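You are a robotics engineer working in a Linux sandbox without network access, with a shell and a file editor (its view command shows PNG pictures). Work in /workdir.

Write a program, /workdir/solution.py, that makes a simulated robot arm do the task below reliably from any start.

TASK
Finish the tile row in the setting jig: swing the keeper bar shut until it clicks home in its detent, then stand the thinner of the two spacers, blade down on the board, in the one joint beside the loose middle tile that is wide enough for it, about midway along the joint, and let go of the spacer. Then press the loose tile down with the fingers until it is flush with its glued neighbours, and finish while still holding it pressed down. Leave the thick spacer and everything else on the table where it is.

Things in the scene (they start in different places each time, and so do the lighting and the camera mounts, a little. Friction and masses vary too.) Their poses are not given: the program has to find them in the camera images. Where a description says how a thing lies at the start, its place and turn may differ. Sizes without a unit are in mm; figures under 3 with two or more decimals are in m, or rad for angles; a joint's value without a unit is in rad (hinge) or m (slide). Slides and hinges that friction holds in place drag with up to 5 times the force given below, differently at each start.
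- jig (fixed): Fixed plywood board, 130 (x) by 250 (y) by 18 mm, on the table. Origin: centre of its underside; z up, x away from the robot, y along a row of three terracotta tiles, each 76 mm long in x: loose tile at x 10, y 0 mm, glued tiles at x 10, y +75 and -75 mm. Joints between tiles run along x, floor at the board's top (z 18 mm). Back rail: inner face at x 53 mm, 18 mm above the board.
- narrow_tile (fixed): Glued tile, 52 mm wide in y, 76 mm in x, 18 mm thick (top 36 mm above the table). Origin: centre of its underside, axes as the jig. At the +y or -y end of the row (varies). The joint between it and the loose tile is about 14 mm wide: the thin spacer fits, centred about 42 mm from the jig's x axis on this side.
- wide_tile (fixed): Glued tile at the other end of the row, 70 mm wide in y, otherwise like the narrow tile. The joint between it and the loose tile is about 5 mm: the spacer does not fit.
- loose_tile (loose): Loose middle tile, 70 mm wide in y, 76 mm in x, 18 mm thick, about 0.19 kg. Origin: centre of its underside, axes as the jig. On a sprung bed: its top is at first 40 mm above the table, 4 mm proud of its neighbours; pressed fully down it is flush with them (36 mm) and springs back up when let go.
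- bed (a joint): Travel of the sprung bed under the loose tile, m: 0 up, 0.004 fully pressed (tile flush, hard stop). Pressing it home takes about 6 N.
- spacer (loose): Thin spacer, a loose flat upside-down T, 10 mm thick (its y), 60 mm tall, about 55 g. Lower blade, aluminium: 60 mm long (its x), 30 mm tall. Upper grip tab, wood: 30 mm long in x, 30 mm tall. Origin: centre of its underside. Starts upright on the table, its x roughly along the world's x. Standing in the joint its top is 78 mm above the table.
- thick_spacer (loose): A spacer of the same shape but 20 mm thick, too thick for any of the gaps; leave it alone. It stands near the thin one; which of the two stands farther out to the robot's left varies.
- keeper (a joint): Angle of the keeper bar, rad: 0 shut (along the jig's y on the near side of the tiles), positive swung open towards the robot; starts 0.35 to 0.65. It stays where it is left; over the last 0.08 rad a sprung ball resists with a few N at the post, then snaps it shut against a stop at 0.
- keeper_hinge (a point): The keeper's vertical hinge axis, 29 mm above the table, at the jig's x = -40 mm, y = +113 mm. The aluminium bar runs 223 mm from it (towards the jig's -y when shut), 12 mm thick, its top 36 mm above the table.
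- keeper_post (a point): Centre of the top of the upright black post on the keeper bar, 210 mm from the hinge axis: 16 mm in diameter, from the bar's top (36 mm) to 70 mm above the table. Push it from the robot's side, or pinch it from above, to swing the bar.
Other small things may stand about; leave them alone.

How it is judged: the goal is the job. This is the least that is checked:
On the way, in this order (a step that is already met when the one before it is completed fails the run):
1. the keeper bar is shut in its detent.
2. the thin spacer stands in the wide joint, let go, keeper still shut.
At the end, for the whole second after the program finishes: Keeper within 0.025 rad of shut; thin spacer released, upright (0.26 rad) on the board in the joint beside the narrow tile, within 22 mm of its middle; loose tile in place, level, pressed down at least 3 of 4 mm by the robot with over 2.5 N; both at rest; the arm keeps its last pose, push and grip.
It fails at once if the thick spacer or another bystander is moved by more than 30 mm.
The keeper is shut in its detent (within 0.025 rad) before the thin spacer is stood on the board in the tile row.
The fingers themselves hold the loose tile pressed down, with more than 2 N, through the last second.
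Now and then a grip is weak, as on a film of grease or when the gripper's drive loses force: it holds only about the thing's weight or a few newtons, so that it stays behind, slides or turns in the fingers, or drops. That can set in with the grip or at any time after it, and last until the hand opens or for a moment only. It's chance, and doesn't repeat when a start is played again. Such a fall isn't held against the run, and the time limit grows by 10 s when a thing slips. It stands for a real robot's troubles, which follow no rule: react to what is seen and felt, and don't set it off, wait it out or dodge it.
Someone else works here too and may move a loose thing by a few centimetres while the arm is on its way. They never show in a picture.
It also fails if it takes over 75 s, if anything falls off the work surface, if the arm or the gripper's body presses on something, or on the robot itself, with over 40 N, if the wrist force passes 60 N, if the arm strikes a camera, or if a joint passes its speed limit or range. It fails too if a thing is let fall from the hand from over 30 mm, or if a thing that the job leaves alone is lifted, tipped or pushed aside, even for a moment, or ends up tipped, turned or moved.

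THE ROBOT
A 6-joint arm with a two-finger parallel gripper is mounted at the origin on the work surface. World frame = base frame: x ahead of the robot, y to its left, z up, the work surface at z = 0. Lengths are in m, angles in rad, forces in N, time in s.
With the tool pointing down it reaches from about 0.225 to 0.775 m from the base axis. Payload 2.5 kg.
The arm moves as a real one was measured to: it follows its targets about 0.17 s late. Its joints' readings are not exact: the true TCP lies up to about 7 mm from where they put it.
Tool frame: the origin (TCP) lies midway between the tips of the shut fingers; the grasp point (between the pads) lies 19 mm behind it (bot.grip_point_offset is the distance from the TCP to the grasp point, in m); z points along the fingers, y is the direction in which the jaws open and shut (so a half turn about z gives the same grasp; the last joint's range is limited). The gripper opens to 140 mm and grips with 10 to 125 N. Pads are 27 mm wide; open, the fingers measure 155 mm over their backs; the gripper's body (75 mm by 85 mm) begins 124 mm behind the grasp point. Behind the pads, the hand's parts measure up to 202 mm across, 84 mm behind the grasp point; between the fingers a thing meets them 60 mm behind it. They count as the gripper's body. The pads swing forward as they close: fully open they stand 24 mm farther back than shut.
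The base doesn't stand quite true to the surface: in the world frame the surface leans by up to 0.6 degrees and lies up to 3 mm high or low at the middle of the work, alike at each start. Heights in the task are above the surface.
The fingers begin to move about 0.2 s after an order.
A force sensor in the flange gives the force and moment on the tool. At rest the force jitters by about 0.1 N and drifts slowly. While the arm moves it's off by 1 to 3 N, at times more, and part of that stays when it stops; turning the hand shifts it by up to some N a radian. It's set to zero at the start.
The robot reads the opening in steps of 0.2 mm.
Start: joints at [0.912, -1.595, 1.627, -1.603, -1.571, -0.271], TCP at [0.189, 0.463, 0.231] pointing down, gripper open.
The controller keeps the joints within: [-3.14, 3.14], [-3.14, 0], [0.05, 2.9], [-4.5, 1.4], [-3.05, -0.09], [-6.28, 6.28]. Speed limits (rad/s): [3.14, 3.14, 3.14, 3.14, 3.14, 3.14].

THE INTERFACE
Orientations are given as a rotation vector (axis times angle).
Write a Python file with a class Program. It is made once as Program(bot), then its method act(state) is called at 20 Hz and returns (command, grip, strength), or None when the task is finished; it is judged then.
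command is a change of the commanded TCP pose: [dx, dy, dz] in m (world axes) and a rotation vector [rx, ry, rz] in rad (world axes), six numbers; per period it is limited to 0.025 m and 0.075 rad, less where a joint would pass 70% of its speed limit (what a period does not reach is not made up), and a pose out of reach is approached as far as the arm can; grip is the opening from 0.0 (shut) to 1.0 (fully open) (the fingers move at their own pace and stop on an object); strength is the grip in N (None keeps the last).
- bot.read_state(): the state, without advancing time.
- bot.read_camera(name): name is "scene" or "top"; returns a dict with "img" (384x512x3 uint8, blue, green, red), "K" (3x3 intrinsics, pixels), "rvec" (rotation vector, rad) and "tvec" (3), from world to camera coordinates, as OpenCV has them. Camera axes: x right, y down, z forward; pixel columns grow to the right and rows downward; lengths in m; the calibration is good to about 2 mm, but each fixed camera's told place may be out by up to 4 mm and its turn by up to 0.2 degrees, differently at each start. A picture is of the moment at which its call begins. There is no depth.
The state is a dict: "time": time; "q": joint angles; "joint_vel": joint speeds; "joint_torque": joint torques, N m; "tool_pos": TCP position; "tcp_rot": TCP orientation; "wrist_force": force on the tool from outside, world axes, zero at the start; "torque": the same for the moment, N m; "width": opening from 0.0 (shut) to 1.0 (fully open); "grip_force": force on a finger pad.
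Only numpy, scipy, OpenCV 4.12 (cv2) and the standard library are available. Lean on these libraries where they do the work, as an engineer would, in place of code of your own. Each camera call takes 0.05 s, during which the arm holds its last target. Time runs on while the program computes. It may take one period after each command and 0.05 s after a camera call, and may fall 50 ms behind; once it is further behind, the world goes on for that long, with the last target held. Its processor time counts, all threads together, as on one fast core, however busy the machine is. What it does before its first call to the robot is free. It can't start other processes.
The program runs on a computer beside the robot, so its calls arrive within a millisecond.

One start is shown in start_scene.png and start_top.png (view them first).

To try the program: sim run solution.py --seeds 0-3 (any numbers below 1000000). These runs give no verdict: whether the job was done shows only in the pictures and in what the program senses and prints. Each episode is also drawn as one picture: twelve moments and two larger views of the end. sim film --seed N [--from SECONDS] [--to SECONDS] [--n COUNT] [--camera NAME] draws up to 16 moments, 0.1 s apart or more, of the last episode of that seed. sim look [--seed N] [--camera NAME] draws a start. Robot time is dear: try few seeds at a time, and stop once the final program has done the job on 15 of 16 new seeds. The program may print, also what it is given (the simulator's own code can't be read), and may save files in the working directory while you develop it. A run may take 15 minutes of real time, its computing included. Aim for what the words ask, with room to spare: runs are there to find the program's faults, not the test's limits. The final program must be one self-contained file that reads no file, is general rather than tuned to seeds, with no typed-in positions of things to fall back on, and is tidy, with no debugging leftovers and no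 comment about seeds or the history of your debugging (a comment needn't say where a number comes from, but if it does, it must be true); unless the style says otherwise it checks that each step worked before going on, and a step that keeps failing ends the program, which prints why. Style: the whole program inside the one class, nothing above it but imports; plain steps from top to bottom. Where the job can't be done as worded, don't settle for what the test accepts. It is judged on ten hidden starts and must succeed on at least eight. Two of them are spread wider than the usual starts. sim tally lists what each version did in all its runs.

View /workdir/start_scene.png

View /workdir/start_top.png

```bash
cd /workdir; ls -la; sim --help; sim run --help; sim look --help; sim film --help; nproc; python3 -V
```

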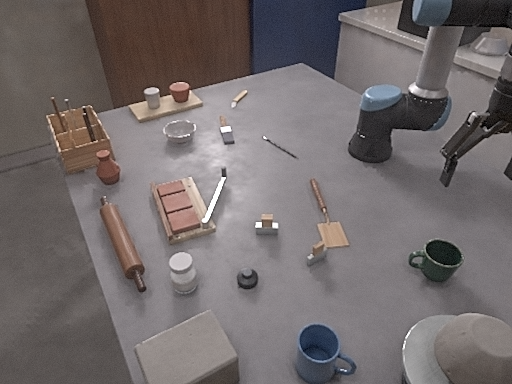

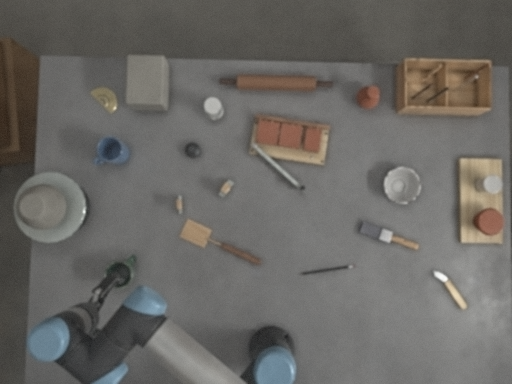

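```text
total 540
drwxr-xr-x  3 agent agent   4096 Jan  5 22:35 .
drwxr-xr-x 23 root  root    4096 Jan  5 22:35 ..
drwxr-xr-x  2 agent agent   4096 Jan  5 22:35 pics
-rw-r--r--  1 agent agent 287648 Jan  1  1970 start_scene.png
-rw-r--r--  1 agent agent 246991 Jan  1  1970 start_top.png
usage: sim [-h] {run,look,film,tally} ...

positional arguments:
  {run,look,film,tally}

options:
  -h, --help            show this help message and exit
usage: sim run [-h] [--seeds SEEDS] [--film] program

positional arguments:
  program

options:
  -h, --help     show this help message and exit
  --seeds SEEDS
  --film
usage: sim look [-h] [--seed SEED] [--camera CAMERA]

options:
  -h, --help       show this help message and exit
  --seed SEED
  --camera CAMERA
usage: sim film [-h] [--seed SEED] [--from START] [--to STOP] [--n N]
                [--camera CAMERA]

options:
  -h, --help       show this help message and exit
  --seed SEED
  --from START
  --to STOP
  --n N
  --camera CAMERA
4
Python 3.13.15
```

```bash
cd /workdir; time sim look --seed 0; sim look --seed 1 --camera top; sim look --seed 1 --camera scene; ls -la pics; python3 -c "
import cv2,glob
for f in glob.glob('pics/*'): print(f,cv2.imread(f).shape)"; sim tally; pip list 2>/dev/null
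```

```text
picture: /workdir/pics/look_1.png
picture: /workdir/pics/look_2.png
picture: /workdir/pics/look_3.png
total 828
drwxr-xr-x 2 agent agent   4096 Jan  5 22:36 .
drwxr-xr-x 3 agent agent   4096 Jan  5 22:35 ..
-rw-r--r-- 1 agent agent 286858 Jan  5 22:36 look_1.png
-rw-r--r-- 1 agent agent 251498 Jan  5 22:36 look_2.png
-rw-r--r-- 1 agent agent 292185 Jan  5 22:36 look_3.png
pics/look_3.png (384, 512, 3)
pics/look_1.png (384, 512, 3)
pics/look_2.png (384, 512, 3)
no runs yet

real	0m1.786s
user	0m0.028s
sys	0m0.000s
```

```bash
cd /workdir; mkdir -p data; cat > cap.py <<'E'
import numpy as np, pickle, glob, zlib
class Program:
    def __init__(s,bot):
        s.bot=bot
    def act(s,st):
        d={n:[s.bot.read_camera(n) for _ in range(6)] for n in ('scene','top')}
        d['st']=st
        k=zlib.crc32(np.array(d['top'][0]['tvec']).tobytes())
        pickle.dump(d,open('data/cap_%d.pk'%k,'wb'))
        print('key',k,st,s.bot.grip_point_offset,[a for a in dir(s.bot) if a[0]!='_'])
        for n in ('scene','top'): print(n,{a:b for a,b in d[n][0].items() if a!='img'})
        return None
E
time sim run cap.py --seeds 0-3; ls data pics
```

```text
seed 0: ran (1.9 s)
  peaks (forces smoothed over 0.04 s; joint_speed as a share of its limit): {'wrist_N': 0.02, 'joint_speed': 0.0}
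  printed:
    key 3145340456 {'time': 0.0, 'q': array([ 0.911688, -1.5945  ,  1.627212, -1.6035  , -1.5708  , -0.27132 ]), 'joint_vel': array([ 8.25112924e-04, -5.28875207e-04, -2.38625898e-03, -3.93951843e-04,
           -2.50702872e-03, -6.83364239e-06]), 'joint_torque': array([ 7.60660759e-02, -2.26466281e+01, -2.36845027e+01, -2.64386777e+00,
            8.29254868e-03,  8.68383080e-03]), 'tool_pos': array([0.18907654, 0.46287622, 0.23119296]), 'tcp_rot': array([ 2.60784033e+00,  1.75178048e+00, -1.05989237e-05]), 'wrist_force': array([0., 0., 0.]), 'torque': array([-5.09248747e-05, -7.16529256e-04,  4.33435999e-04]), 'grip_force': 0.0, 'width': 1.0003499999999999} 0.0188 ['MotionError', 'grip_point_offset', 'read_camera', 'read_state']
    scene {'K': array([[385.11354868,   0.        , 250.09558921],
           [  0.        , 385.11354868, 195.84318969],
           [  0.        ,   0.        ,   1.        ]]), 'rvec': array([ 0.63834895,  2.61135657, -1.19210852]), 'tvec': array([ 0.42121441, -0.15947973,  1.35783575])}
    top {'K': array([[441.58174426,   0.        , 256.16711323],
           [  0.        , 441.58174426, 190.07810561],
           [  0.        ,   0.        ,   1.        ]]), 'rvec': array([ 2.17444276, -2.18682799,  0.10014427]), 'tvec': array([0.0693348 , 0.53521514, 1.41946239])}
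seed 1: ran (1.9 s)
  peaks (forces smoothed over 0.04 s; joint_speed as a share of its limit): {'wrist_N': 0.02, 'joint_speed': 0.0}
  printed:
    key 2951029553 {'time': 0.0, 'q': array([ 0.9117  , -1.5945  ,  1.6272  , -1.603512, -1.5708  , -0.271296]), 'joint_vel': array([-0.00040817,  0.0003405 , -0.00212322,  0.00027407,  0.0009248 ,
            0.00154928]), 'joint_torque': array([ 8.07649396e-02, -2.26750421e+01, -2.36737782e+01, -2.64064985e+00,
            3.22369122e-02,  2.01947617e-02]), 'tool_pos': array([0.18907613, 0.46288513, 0.23120006]), 'tcp_rot': array([-2.60785471e+00, -1.75176743e+00, -2.51841528e-05]), 'wrist_force': array([0., 0., 0.]), 'torque': array([0.00830498, 0.00553634, 0.00312941]), 'grip_force': 0.0, 'width': 1.0003499999999999} 0.0188 ['MotionError', 'grip_point_offset', 'read_camera', 'read_state']
    scene {'K': array([[385.11354868,   0.        , 250.09558921],
           [  0.        , 385.11354868, 195.84318969],
           [  0.        ,   0.        ,   1.        ]]), 'rvec': array([ 0.66402279,  2.59374975, -1.19523916]), 'tvec': array([ 0.41101708, -0.17212027,  1.3273649 ])}
    top {'K': array([[441.58174426,   0.        , 256.16711323],
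           [  0.        , 441.58174426, 190.07810561],
           [  0.        ,   0.        ,   1.        ]]), 'rvec': array([ 2.15329054, -2.19697685,  0.10501953]), 'tvec': array([0.09005148, 0.53177164, 1.43911164])}
seed 2: ran (1.9 s)
  peaks (forces smoothed over 0.04 s; joint_speed as a share of its limit): {'wrist_N': 0.02, 'joint_speed': 0.0}
  printed:
    key 918114633 {'time': 0.0, 'q': array([ 0.911712, -1.594488,  1.627212, -1.6035  , -1.570812, -0.271284]), 'joint_vel': array([-6.30564568e-04, -7.72978806e-04,  5.33811979e-04,  9.91755255e-04,
            6.06503651e-05, -1.31819300e-03]), 'joint_torque': array([ 7.61439175e-02, -2.26941423e+01, -2.36853495e+01, -2.64429973e+00,
            1.02587021e-02, -1.55919904e-02]), 'tool_pos': array([0.18906919, 0.46287888, 0.23118718]), 'tcp_rot': array([ 2.60783825e+00,  1.75175637e+00, -2.25566317e-05]), 'wrist_force': array([0., 0., 0.]), 'torque': array([-0.00012749,  0.00120653,  0.00090984]), 'grip_force': 0.0, 'width': 1.0003499999999999} 0.0188 ['MotionError', 'grip_point_offset', 'read_camera', 'read_state']
    scene {'K': array([[385.11354868,   0.        , 250.09558921],
           [  0.        , 385.11354868, 195.84318969],
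           [  0.        ,   0.        ,   1.        ]]), 'rvec': array([ 0.67715314,  2.60176559, -1.22610383]), 'tvec': array([ 0.43874276, -0.16778764,  1.36046967])}
    top {'K': array([[441.58174426,   0.        , 256.16711323],
           [  0.        , 441.58174426, 190.07810561],
           [  0.        ,   0.        ,   1.        ]]), 'rvec': array([ 2.20537423, -2.17025653,  0.12589557]), 'tvec': array([0.058135  , 0.53915237, 1.4449833 ])}
seed 3: ran (1.9 s)
  peaks (forces smoothed over 0.04 s; joint_speed as a share of its limit): {'wrist_N': 0.02, 'joint_speed': 0.0}
  printed:
    key 1852713714 {'time': 0.0, 'q': array([ 0.911712, -1.5945  ,  1.6272  , -1.6035  , -1.570776, -0.271296]), 'joint_vel': array([-0.00092427,  0.00091719, -0.00040512,  0.00134676, -0.00137229,
           -0.00089938]), 'joint_torque': array([ 5.80082158e-02, -2.27262325e+01, -2.36902311e+01, -2.61998996e+00,
            2.04837721e-02, -3.09089940e-03]), 'tool_pos': array([0.18906152, 0.46288919, 0.23119886]), 'tcp_rot': array([-2.60782843e+00, -1.75177248e+00,  4.57357494e-06]), 'wrist_force': array([0., 0., 0.]), 'torque': array([-0.00653805,  0.00102404,  0.00498412]), 'grip_force': 0.0, 'width': 1.0003499999999999} 0.0188 ['MotionError', 'grip_point_offset', 'read_camera', 'read_state']
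    scene {'K': array([[385.11354868,   0.        , 250.09558921],
           [  0.        , 385.11354868, 195.84318969],
           [  0.        ,   0.        ,   1.        ]]), 'rvec': array([ 0.66375111,  2.60327747, -1.20565949]), 'tvec': array([ 0.43688109, -0.16453874,  1.35175711])}
    top {'K': array([[441.58174426,   0.        , 256.16711323],
           [  0.        , 441.58174426, 190.07810561],
           [  0.        ,   0.        ,   1.        ]]), 'rvec': array([ 2.21196089, -2.16114558,  0.06702427]), 'tvec': array([0.08094573, 0.51767669, 1.45585556])}
4 run
data:
cap_1852713714.pk
cap_2951029553.pk
cap_3145340456.pk
cap_918114633.pk

pics:
look_1.png
look_2.png
look_3.png

real	0m4.843s
user	0m0.021s
sys	0m0.004s
```

```bash
cd /workdir; cd data; mv cap_3145340456.pk s0.pk; mv cap_2951029553.pk s1.pk; mv cap_918114633.pk s2.pk; mv cap_1852713714.pk s3.pk; cd ..
cat > v.py <<'E'
import pickle,cv2,numpy as np
rows=[];rows2=[]
for s in range(4):
    d=pickle.load(open(f'data/s{s}.pk','rb'))
    r=[]
    for n in ('top','scene'):
        a=np.array([f['img'] for f in d[n]],float); print(s,n,a.std(0).mean(), a.mean((1,2,3)).round(1))
        c=d[n][0];R=cv2.Rodrigues(c['rvec'])[0];print(-R.T@c['tvec'])
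        r.append(a.mean(0).astype(np.uint8))
    rows.append(np.hstack(r))
    rows2.append(cv2.resize(np.hstack([r[0][100:240,150:370],r[1][150:290,130:350]]),None,fx=4,fy=4,interpolation=cv2.INTER_CUBIC))
cv2.imwrite('a.png',np.vstack(rows));cv2.imwrite('b.png',np.vstack(rows2[:2]));cv2.imwrite('c.png',np.vstack(rows2[2:]))
E
python3 v.py
```

View /workdir/a.png

View /workdir/b.png

View /workdir/c.png

```text
0 top 1.7007068552048683 [118.6 118.6 118.6 118.6 118.6 118.6]
[0.41239901 0.0756336  1.45956934]
0 scene 2.345248542653608 [107.2 107.2 107.2 107.2 107.2 107.2]
[0.89856789 0.80683044 0.76692482]
1 top 1.734990730030968 [115.3 115.3 115.3 115.3 115.3 115.3]
[0.39732231 0.08555219 1.4821432 ]
1 scene 2.120278402748887 [120.2 120.2 120.2 120.2 120.2 120.2]
[0.90056729 0.78466983 0.73056815]
2 top 1.7704603626494237 [104.7 104.7 104.7 104.7 104.7 104.7]
[0.40699247 0.10347756 1.48515697]
2 scene 2.2829576063398744 [110.4 110.4 110.4 110.4 110.4 110.4]
[0.91854104 0.81132123 0.75469586]
3 top 1.770093404396213 [109.7 109.7 109.8 109.8 109.8 109.8]
[0.4202522  0.08656098 1.48659075]
3 scene 2.2575301603776325 [113.6 113.6 113.6 113.6 113.6 113.6]
[0.91711183 0.79543401 0.75589417]
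```

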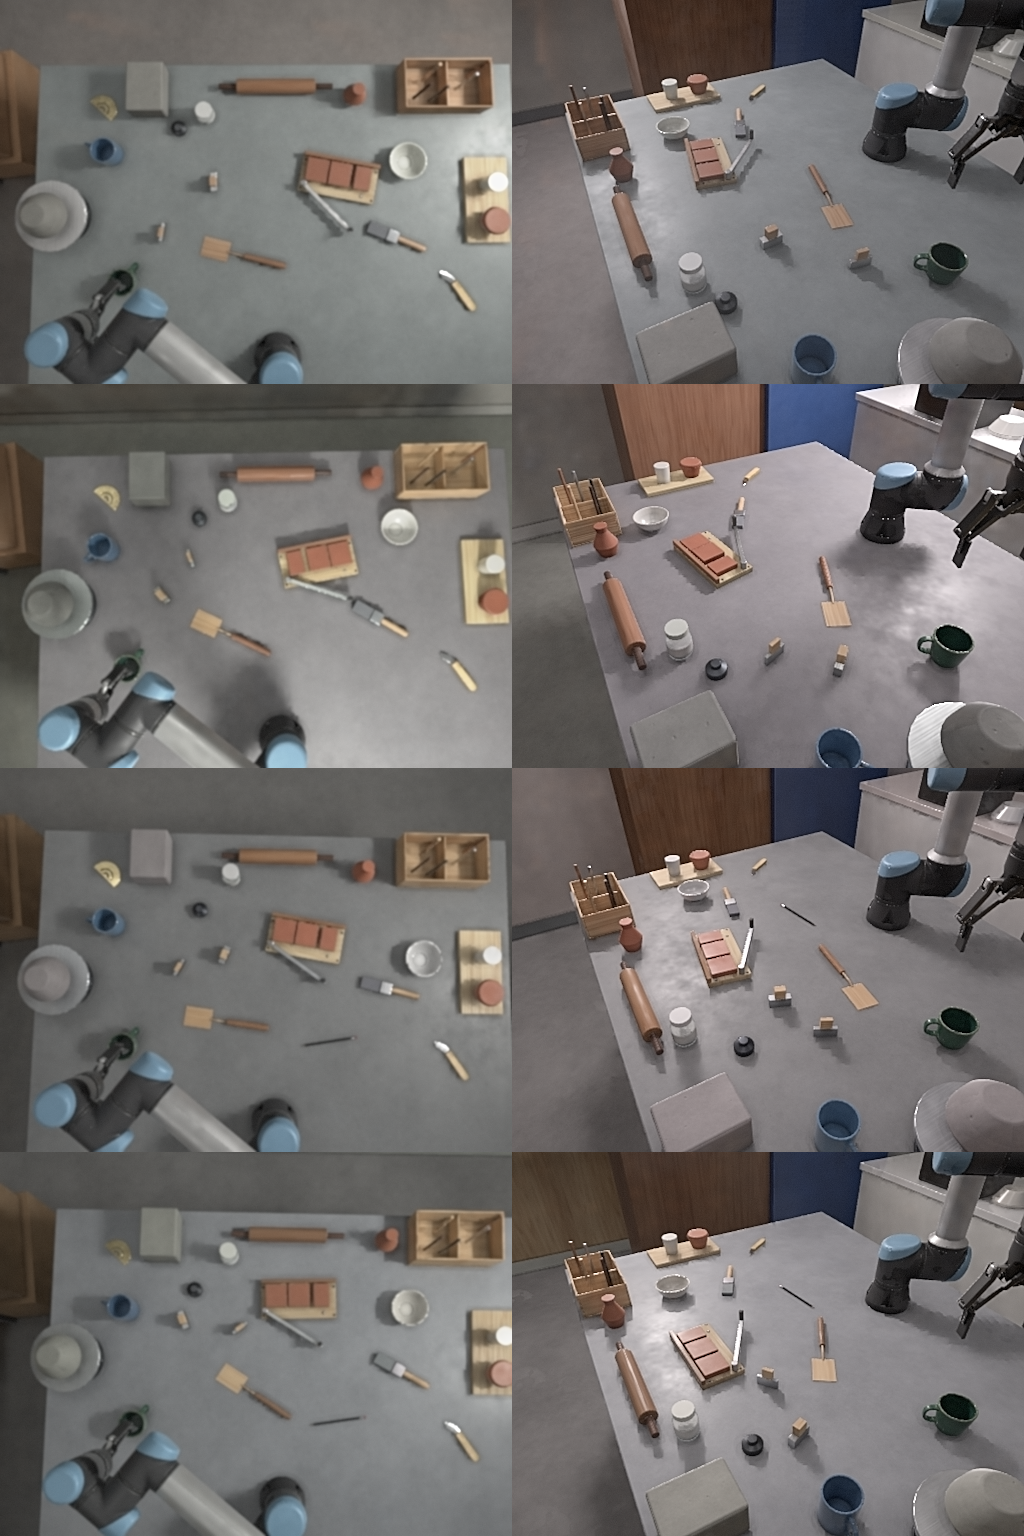

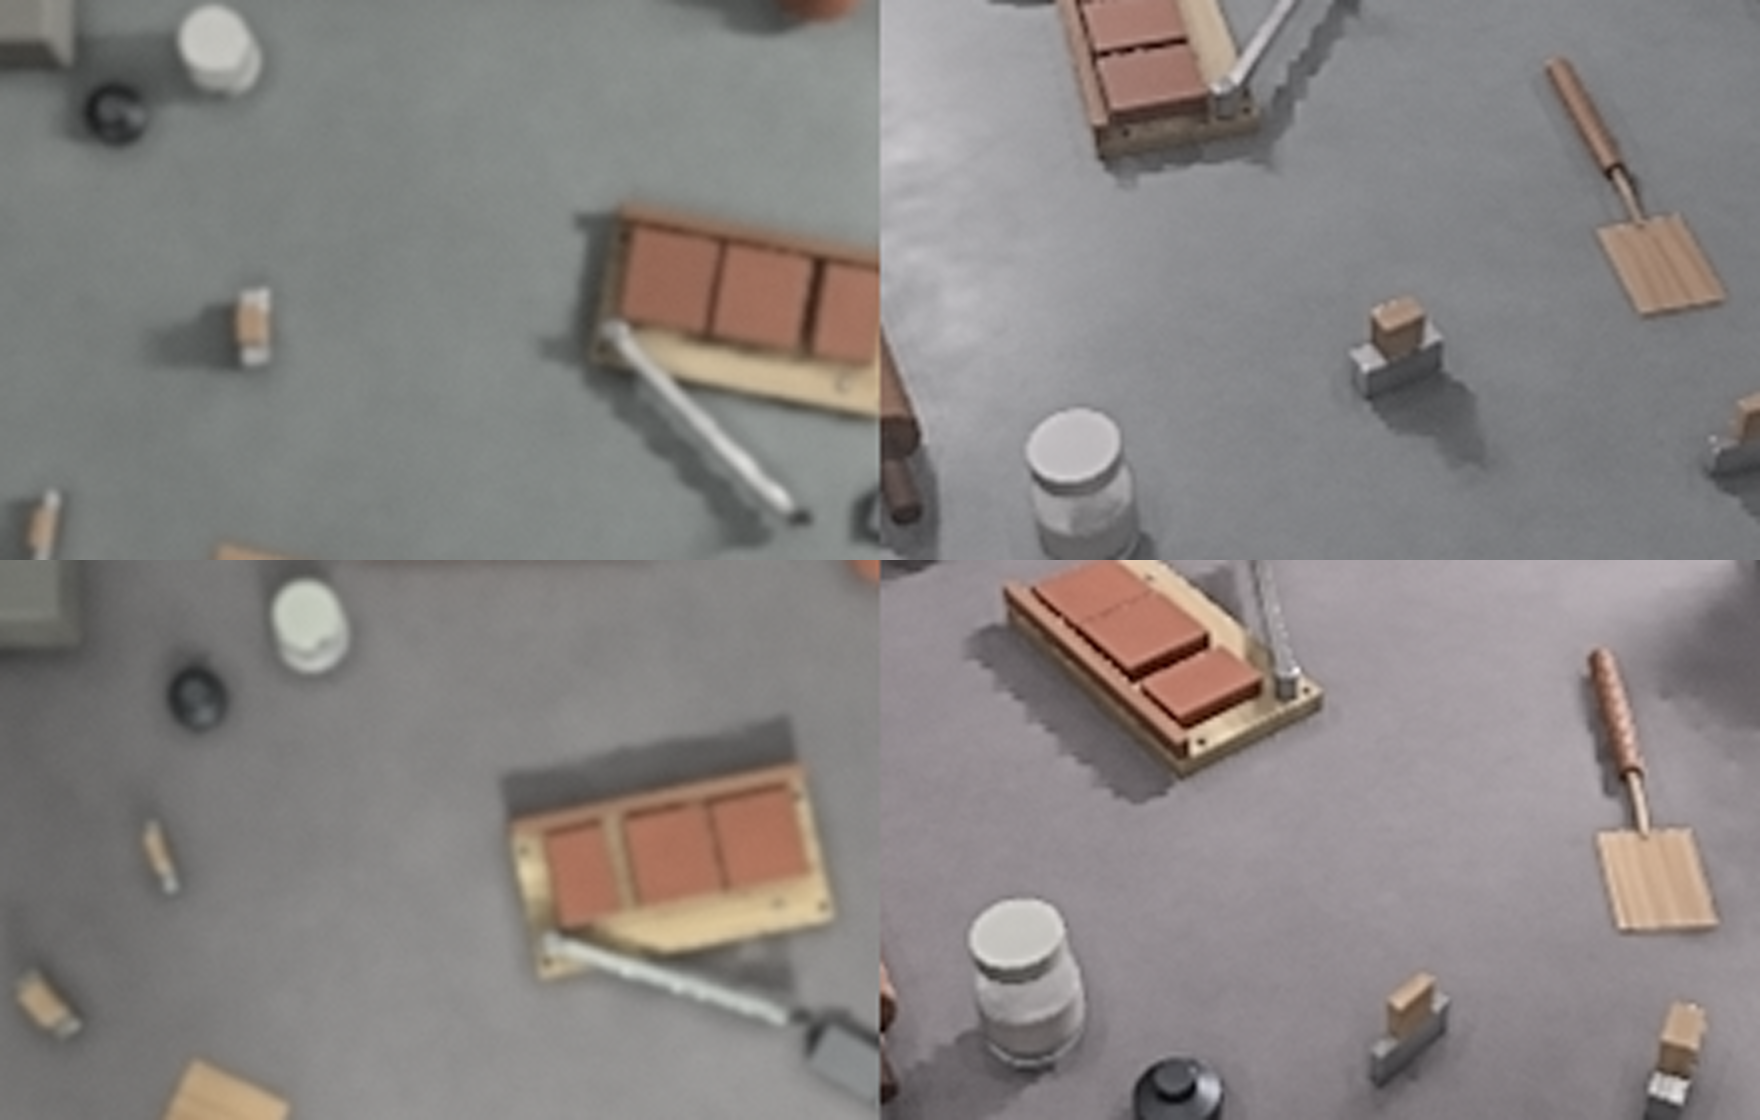

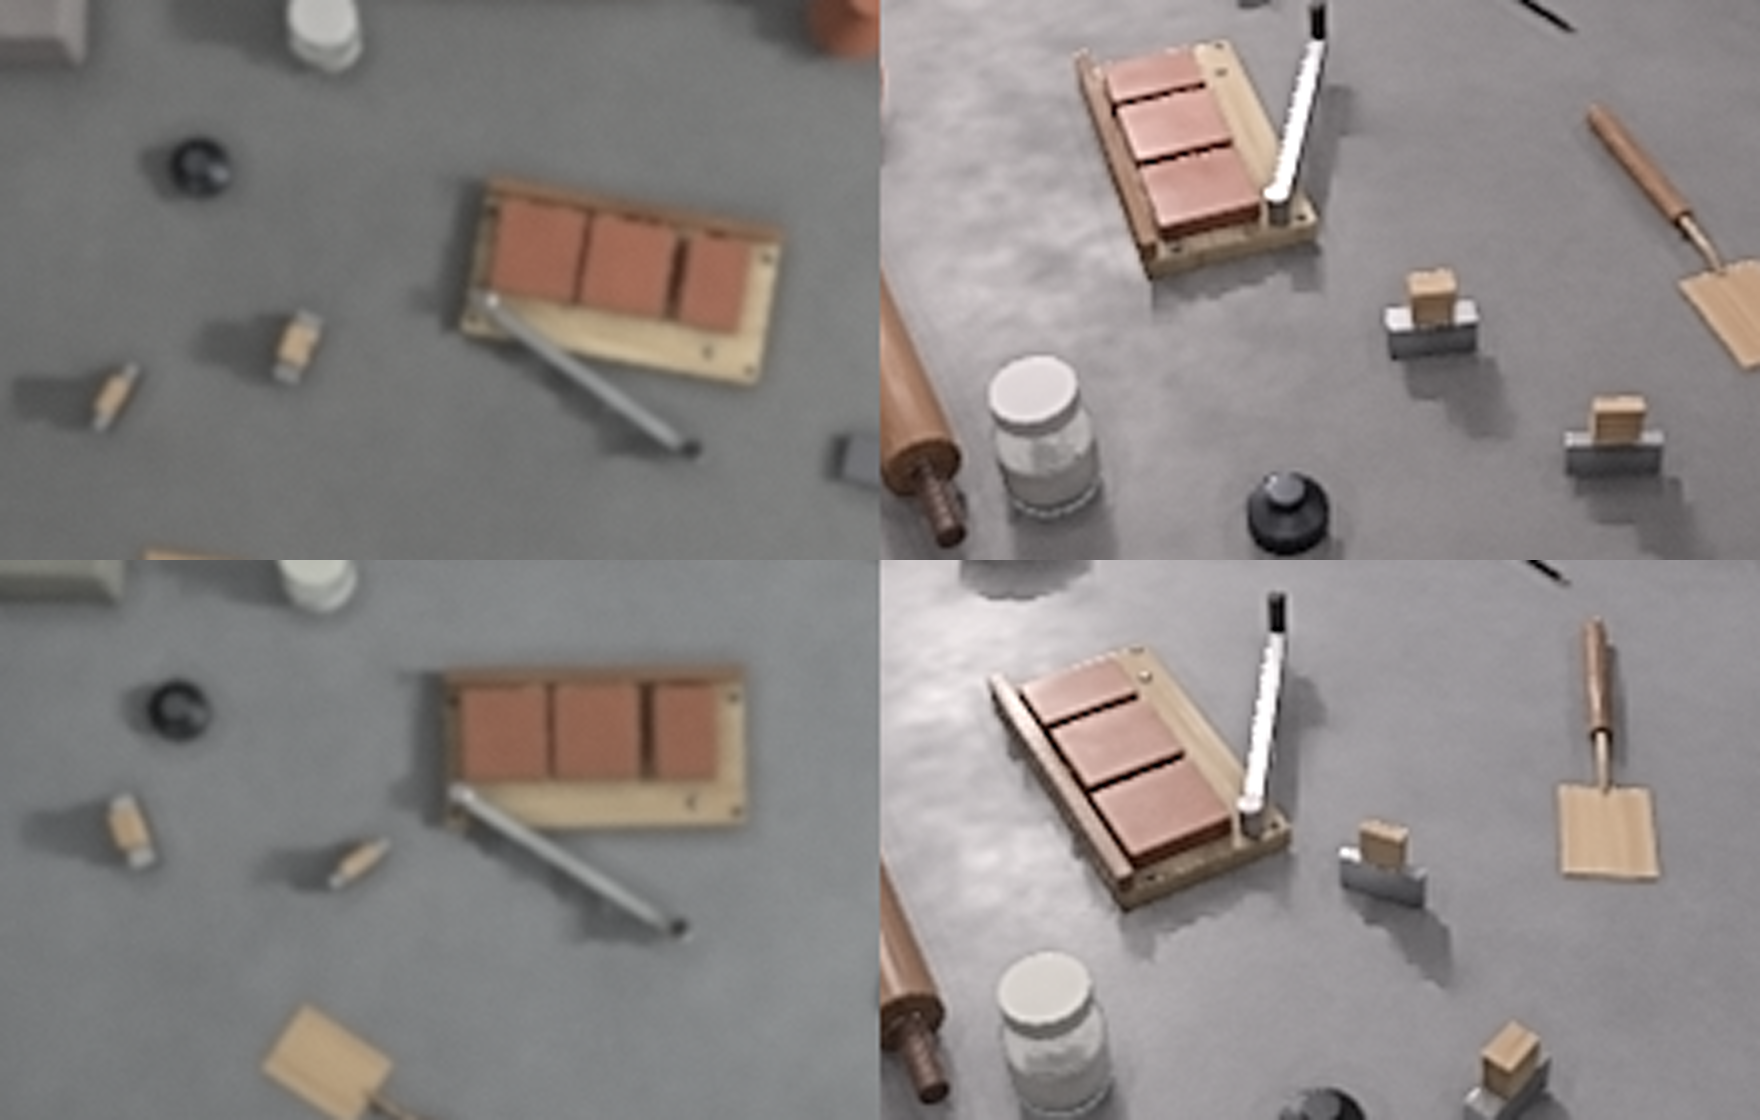

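```bash
cd /workdir; sed -i 's/range(6)/range(3)/' cap.py; sim run cap.py --seeds 4-19 > o.txt; python3 - <<'E'
import re,os
t=open('o.txt').read()
for s,k in re.findall(r'seed (\d+):.*?key (\d+)',t,re.S): os.rename(f'data/cap_{k}.pk',f'data/s{s}.pk')
E
cat > v.py <<'E'
import pickle,cv2,numpy as np
T=[];S=[];C=[]
for s in range(4,20):
    d=pickle.load(open(f'data/s{s}.pk','rb'))
    t,c=[np.array([f['img'] for f in d[n]],float).mean(0) for n in ('top','scene')]
    T.append(t[60:320,50:470]);S.append(c[80:340,60:480])
g=lambda L:np.vstack([np.hstack(L[i:i+4]) for i in range(0,16,4)])
cv2.imwrite('a.png',g(T).astype(np.uint8));cv2.imwrite('b.png',g(S).astype(np.uint8))
E
python3 v.py
```

View /workdir/a.png

View /workdir/b.png

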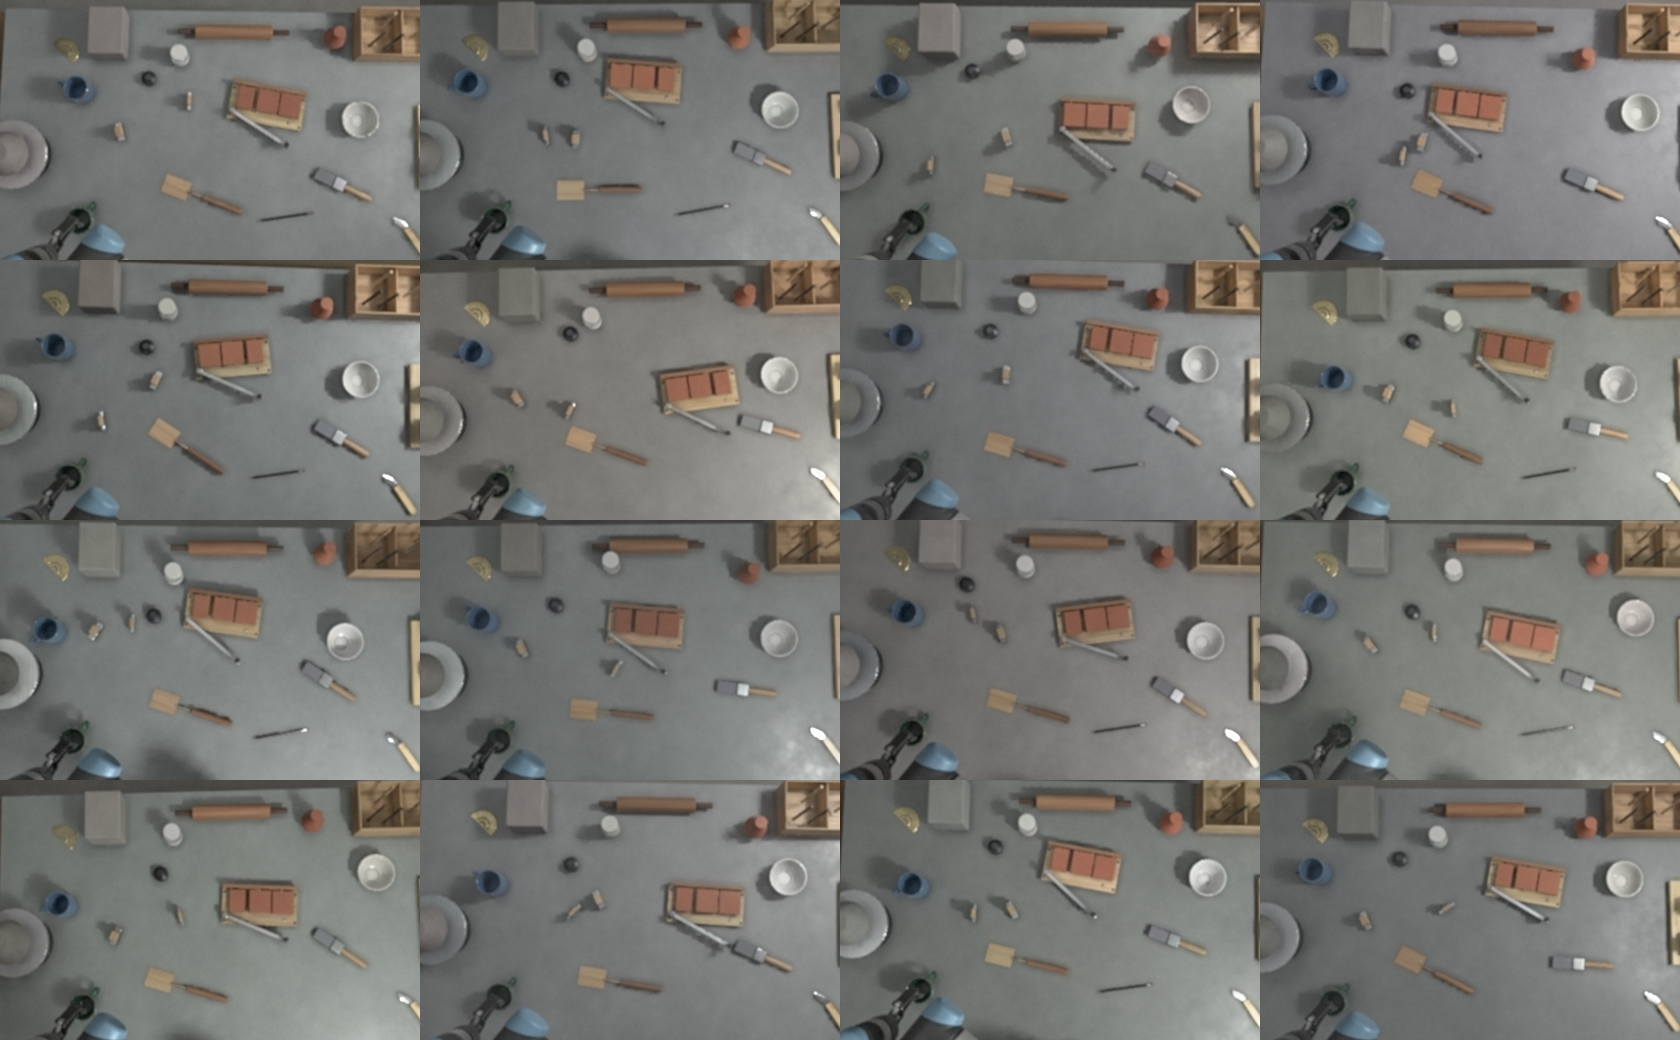

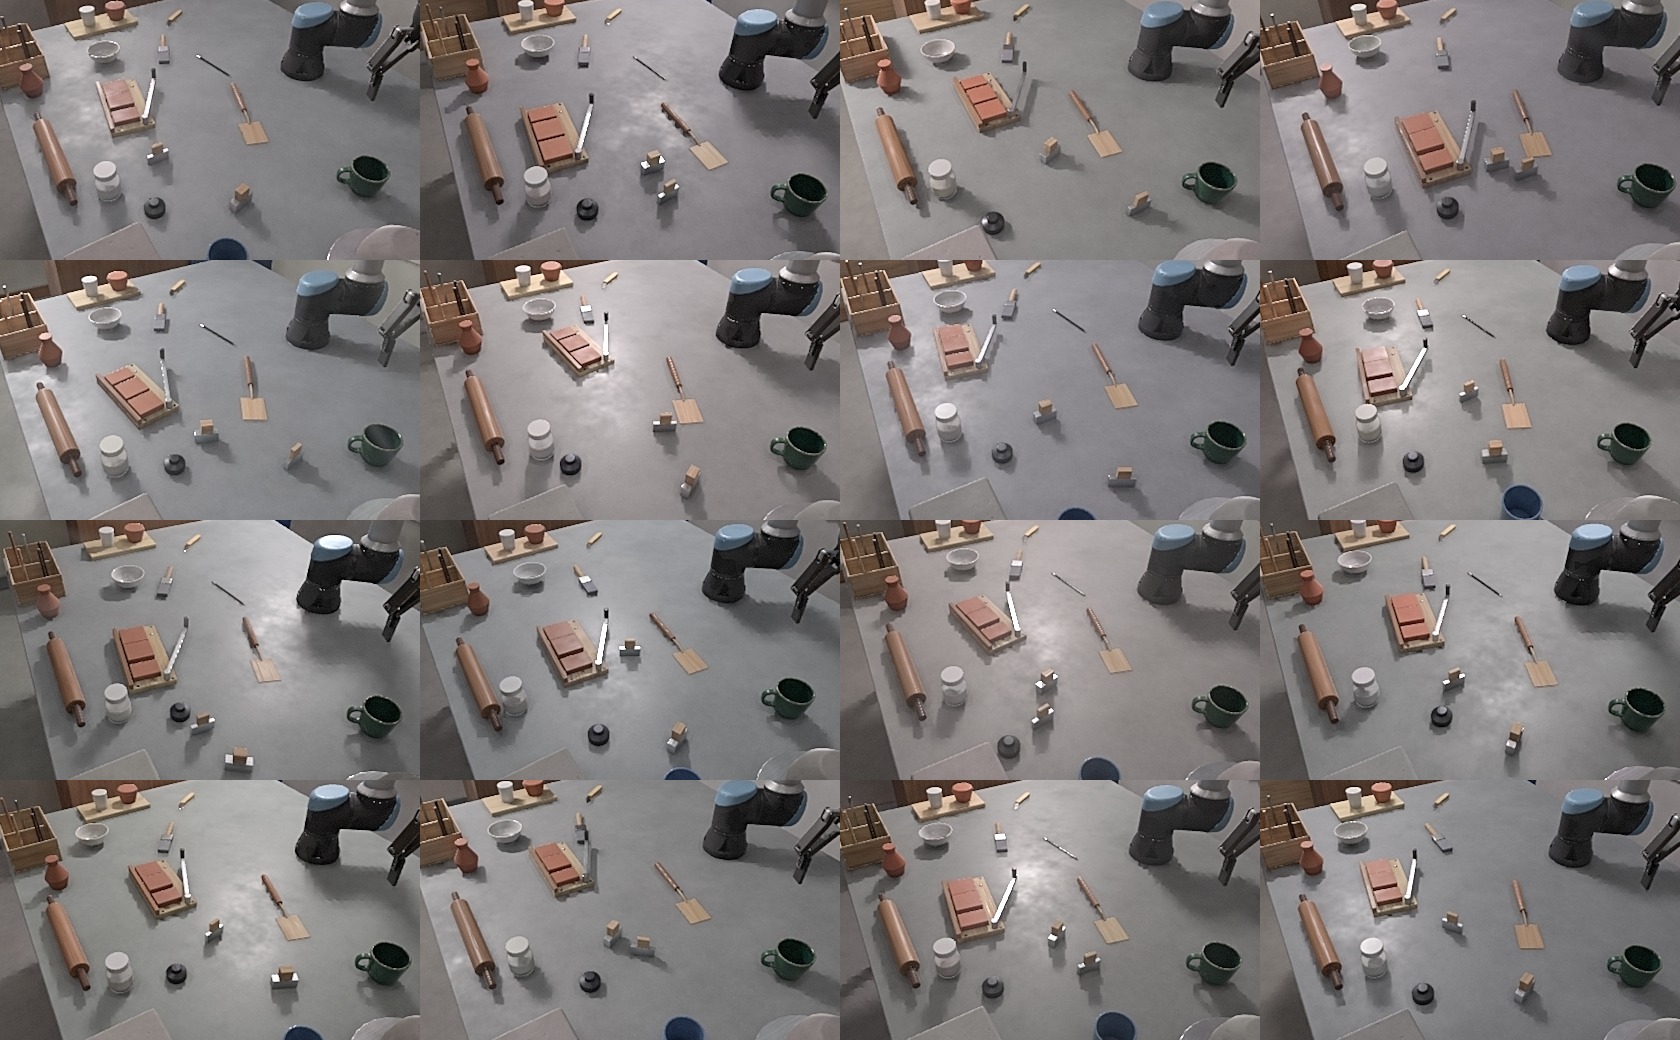

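```bash
cd /workdir; cat > v.py <<'E'
import pickle,cv2,numpy as np
R=[]
for s in (1,3,13,14,17):
    d=pickle.load(open(f'data/s{s}.pk','rb'))
    r=[]
    for n,sl in (('top',np.s_[100:250,130:390]),('scene',np.s_[140:290,130:390])):
        t=np.array([f['img'] for f in d[n]],float).mean(0)
        w=np.median(t[sl].reshape(-1,3),0); t=(t/w)[sl]
        b,g,rr=t.transpose(2,0,1)
        r+= [(rr-b)/(rr+b+.1)*600+30,(rr-g-0.8*(g-b))/(rr+g+.1)*900+60]
    R.append(np.hstack(r))
cv2.imwrite('a.png',cv2.resize(np.clip(np.vstack(R),0,255).astype(np.uint8),None,fx=1.8,fy=1.8,interpolation=cv2.INTER_CUBIC))
d=pickle.load(open(f'data/s3.pk','rb'))
t,c=[np.array([f['img'] for f in d[n]],float).mean(0) for n in ('top','scene')]
cv2.imwrite('b.png',cv2.resize(np.hstack([t[115:205,225:345],c[155:245,155:275]]).astype(np.uint8),None,fx=8,fy=8,interpolation=0))
E
python3 v.py
```

View /workdir/a.png

View /workdir/b.png

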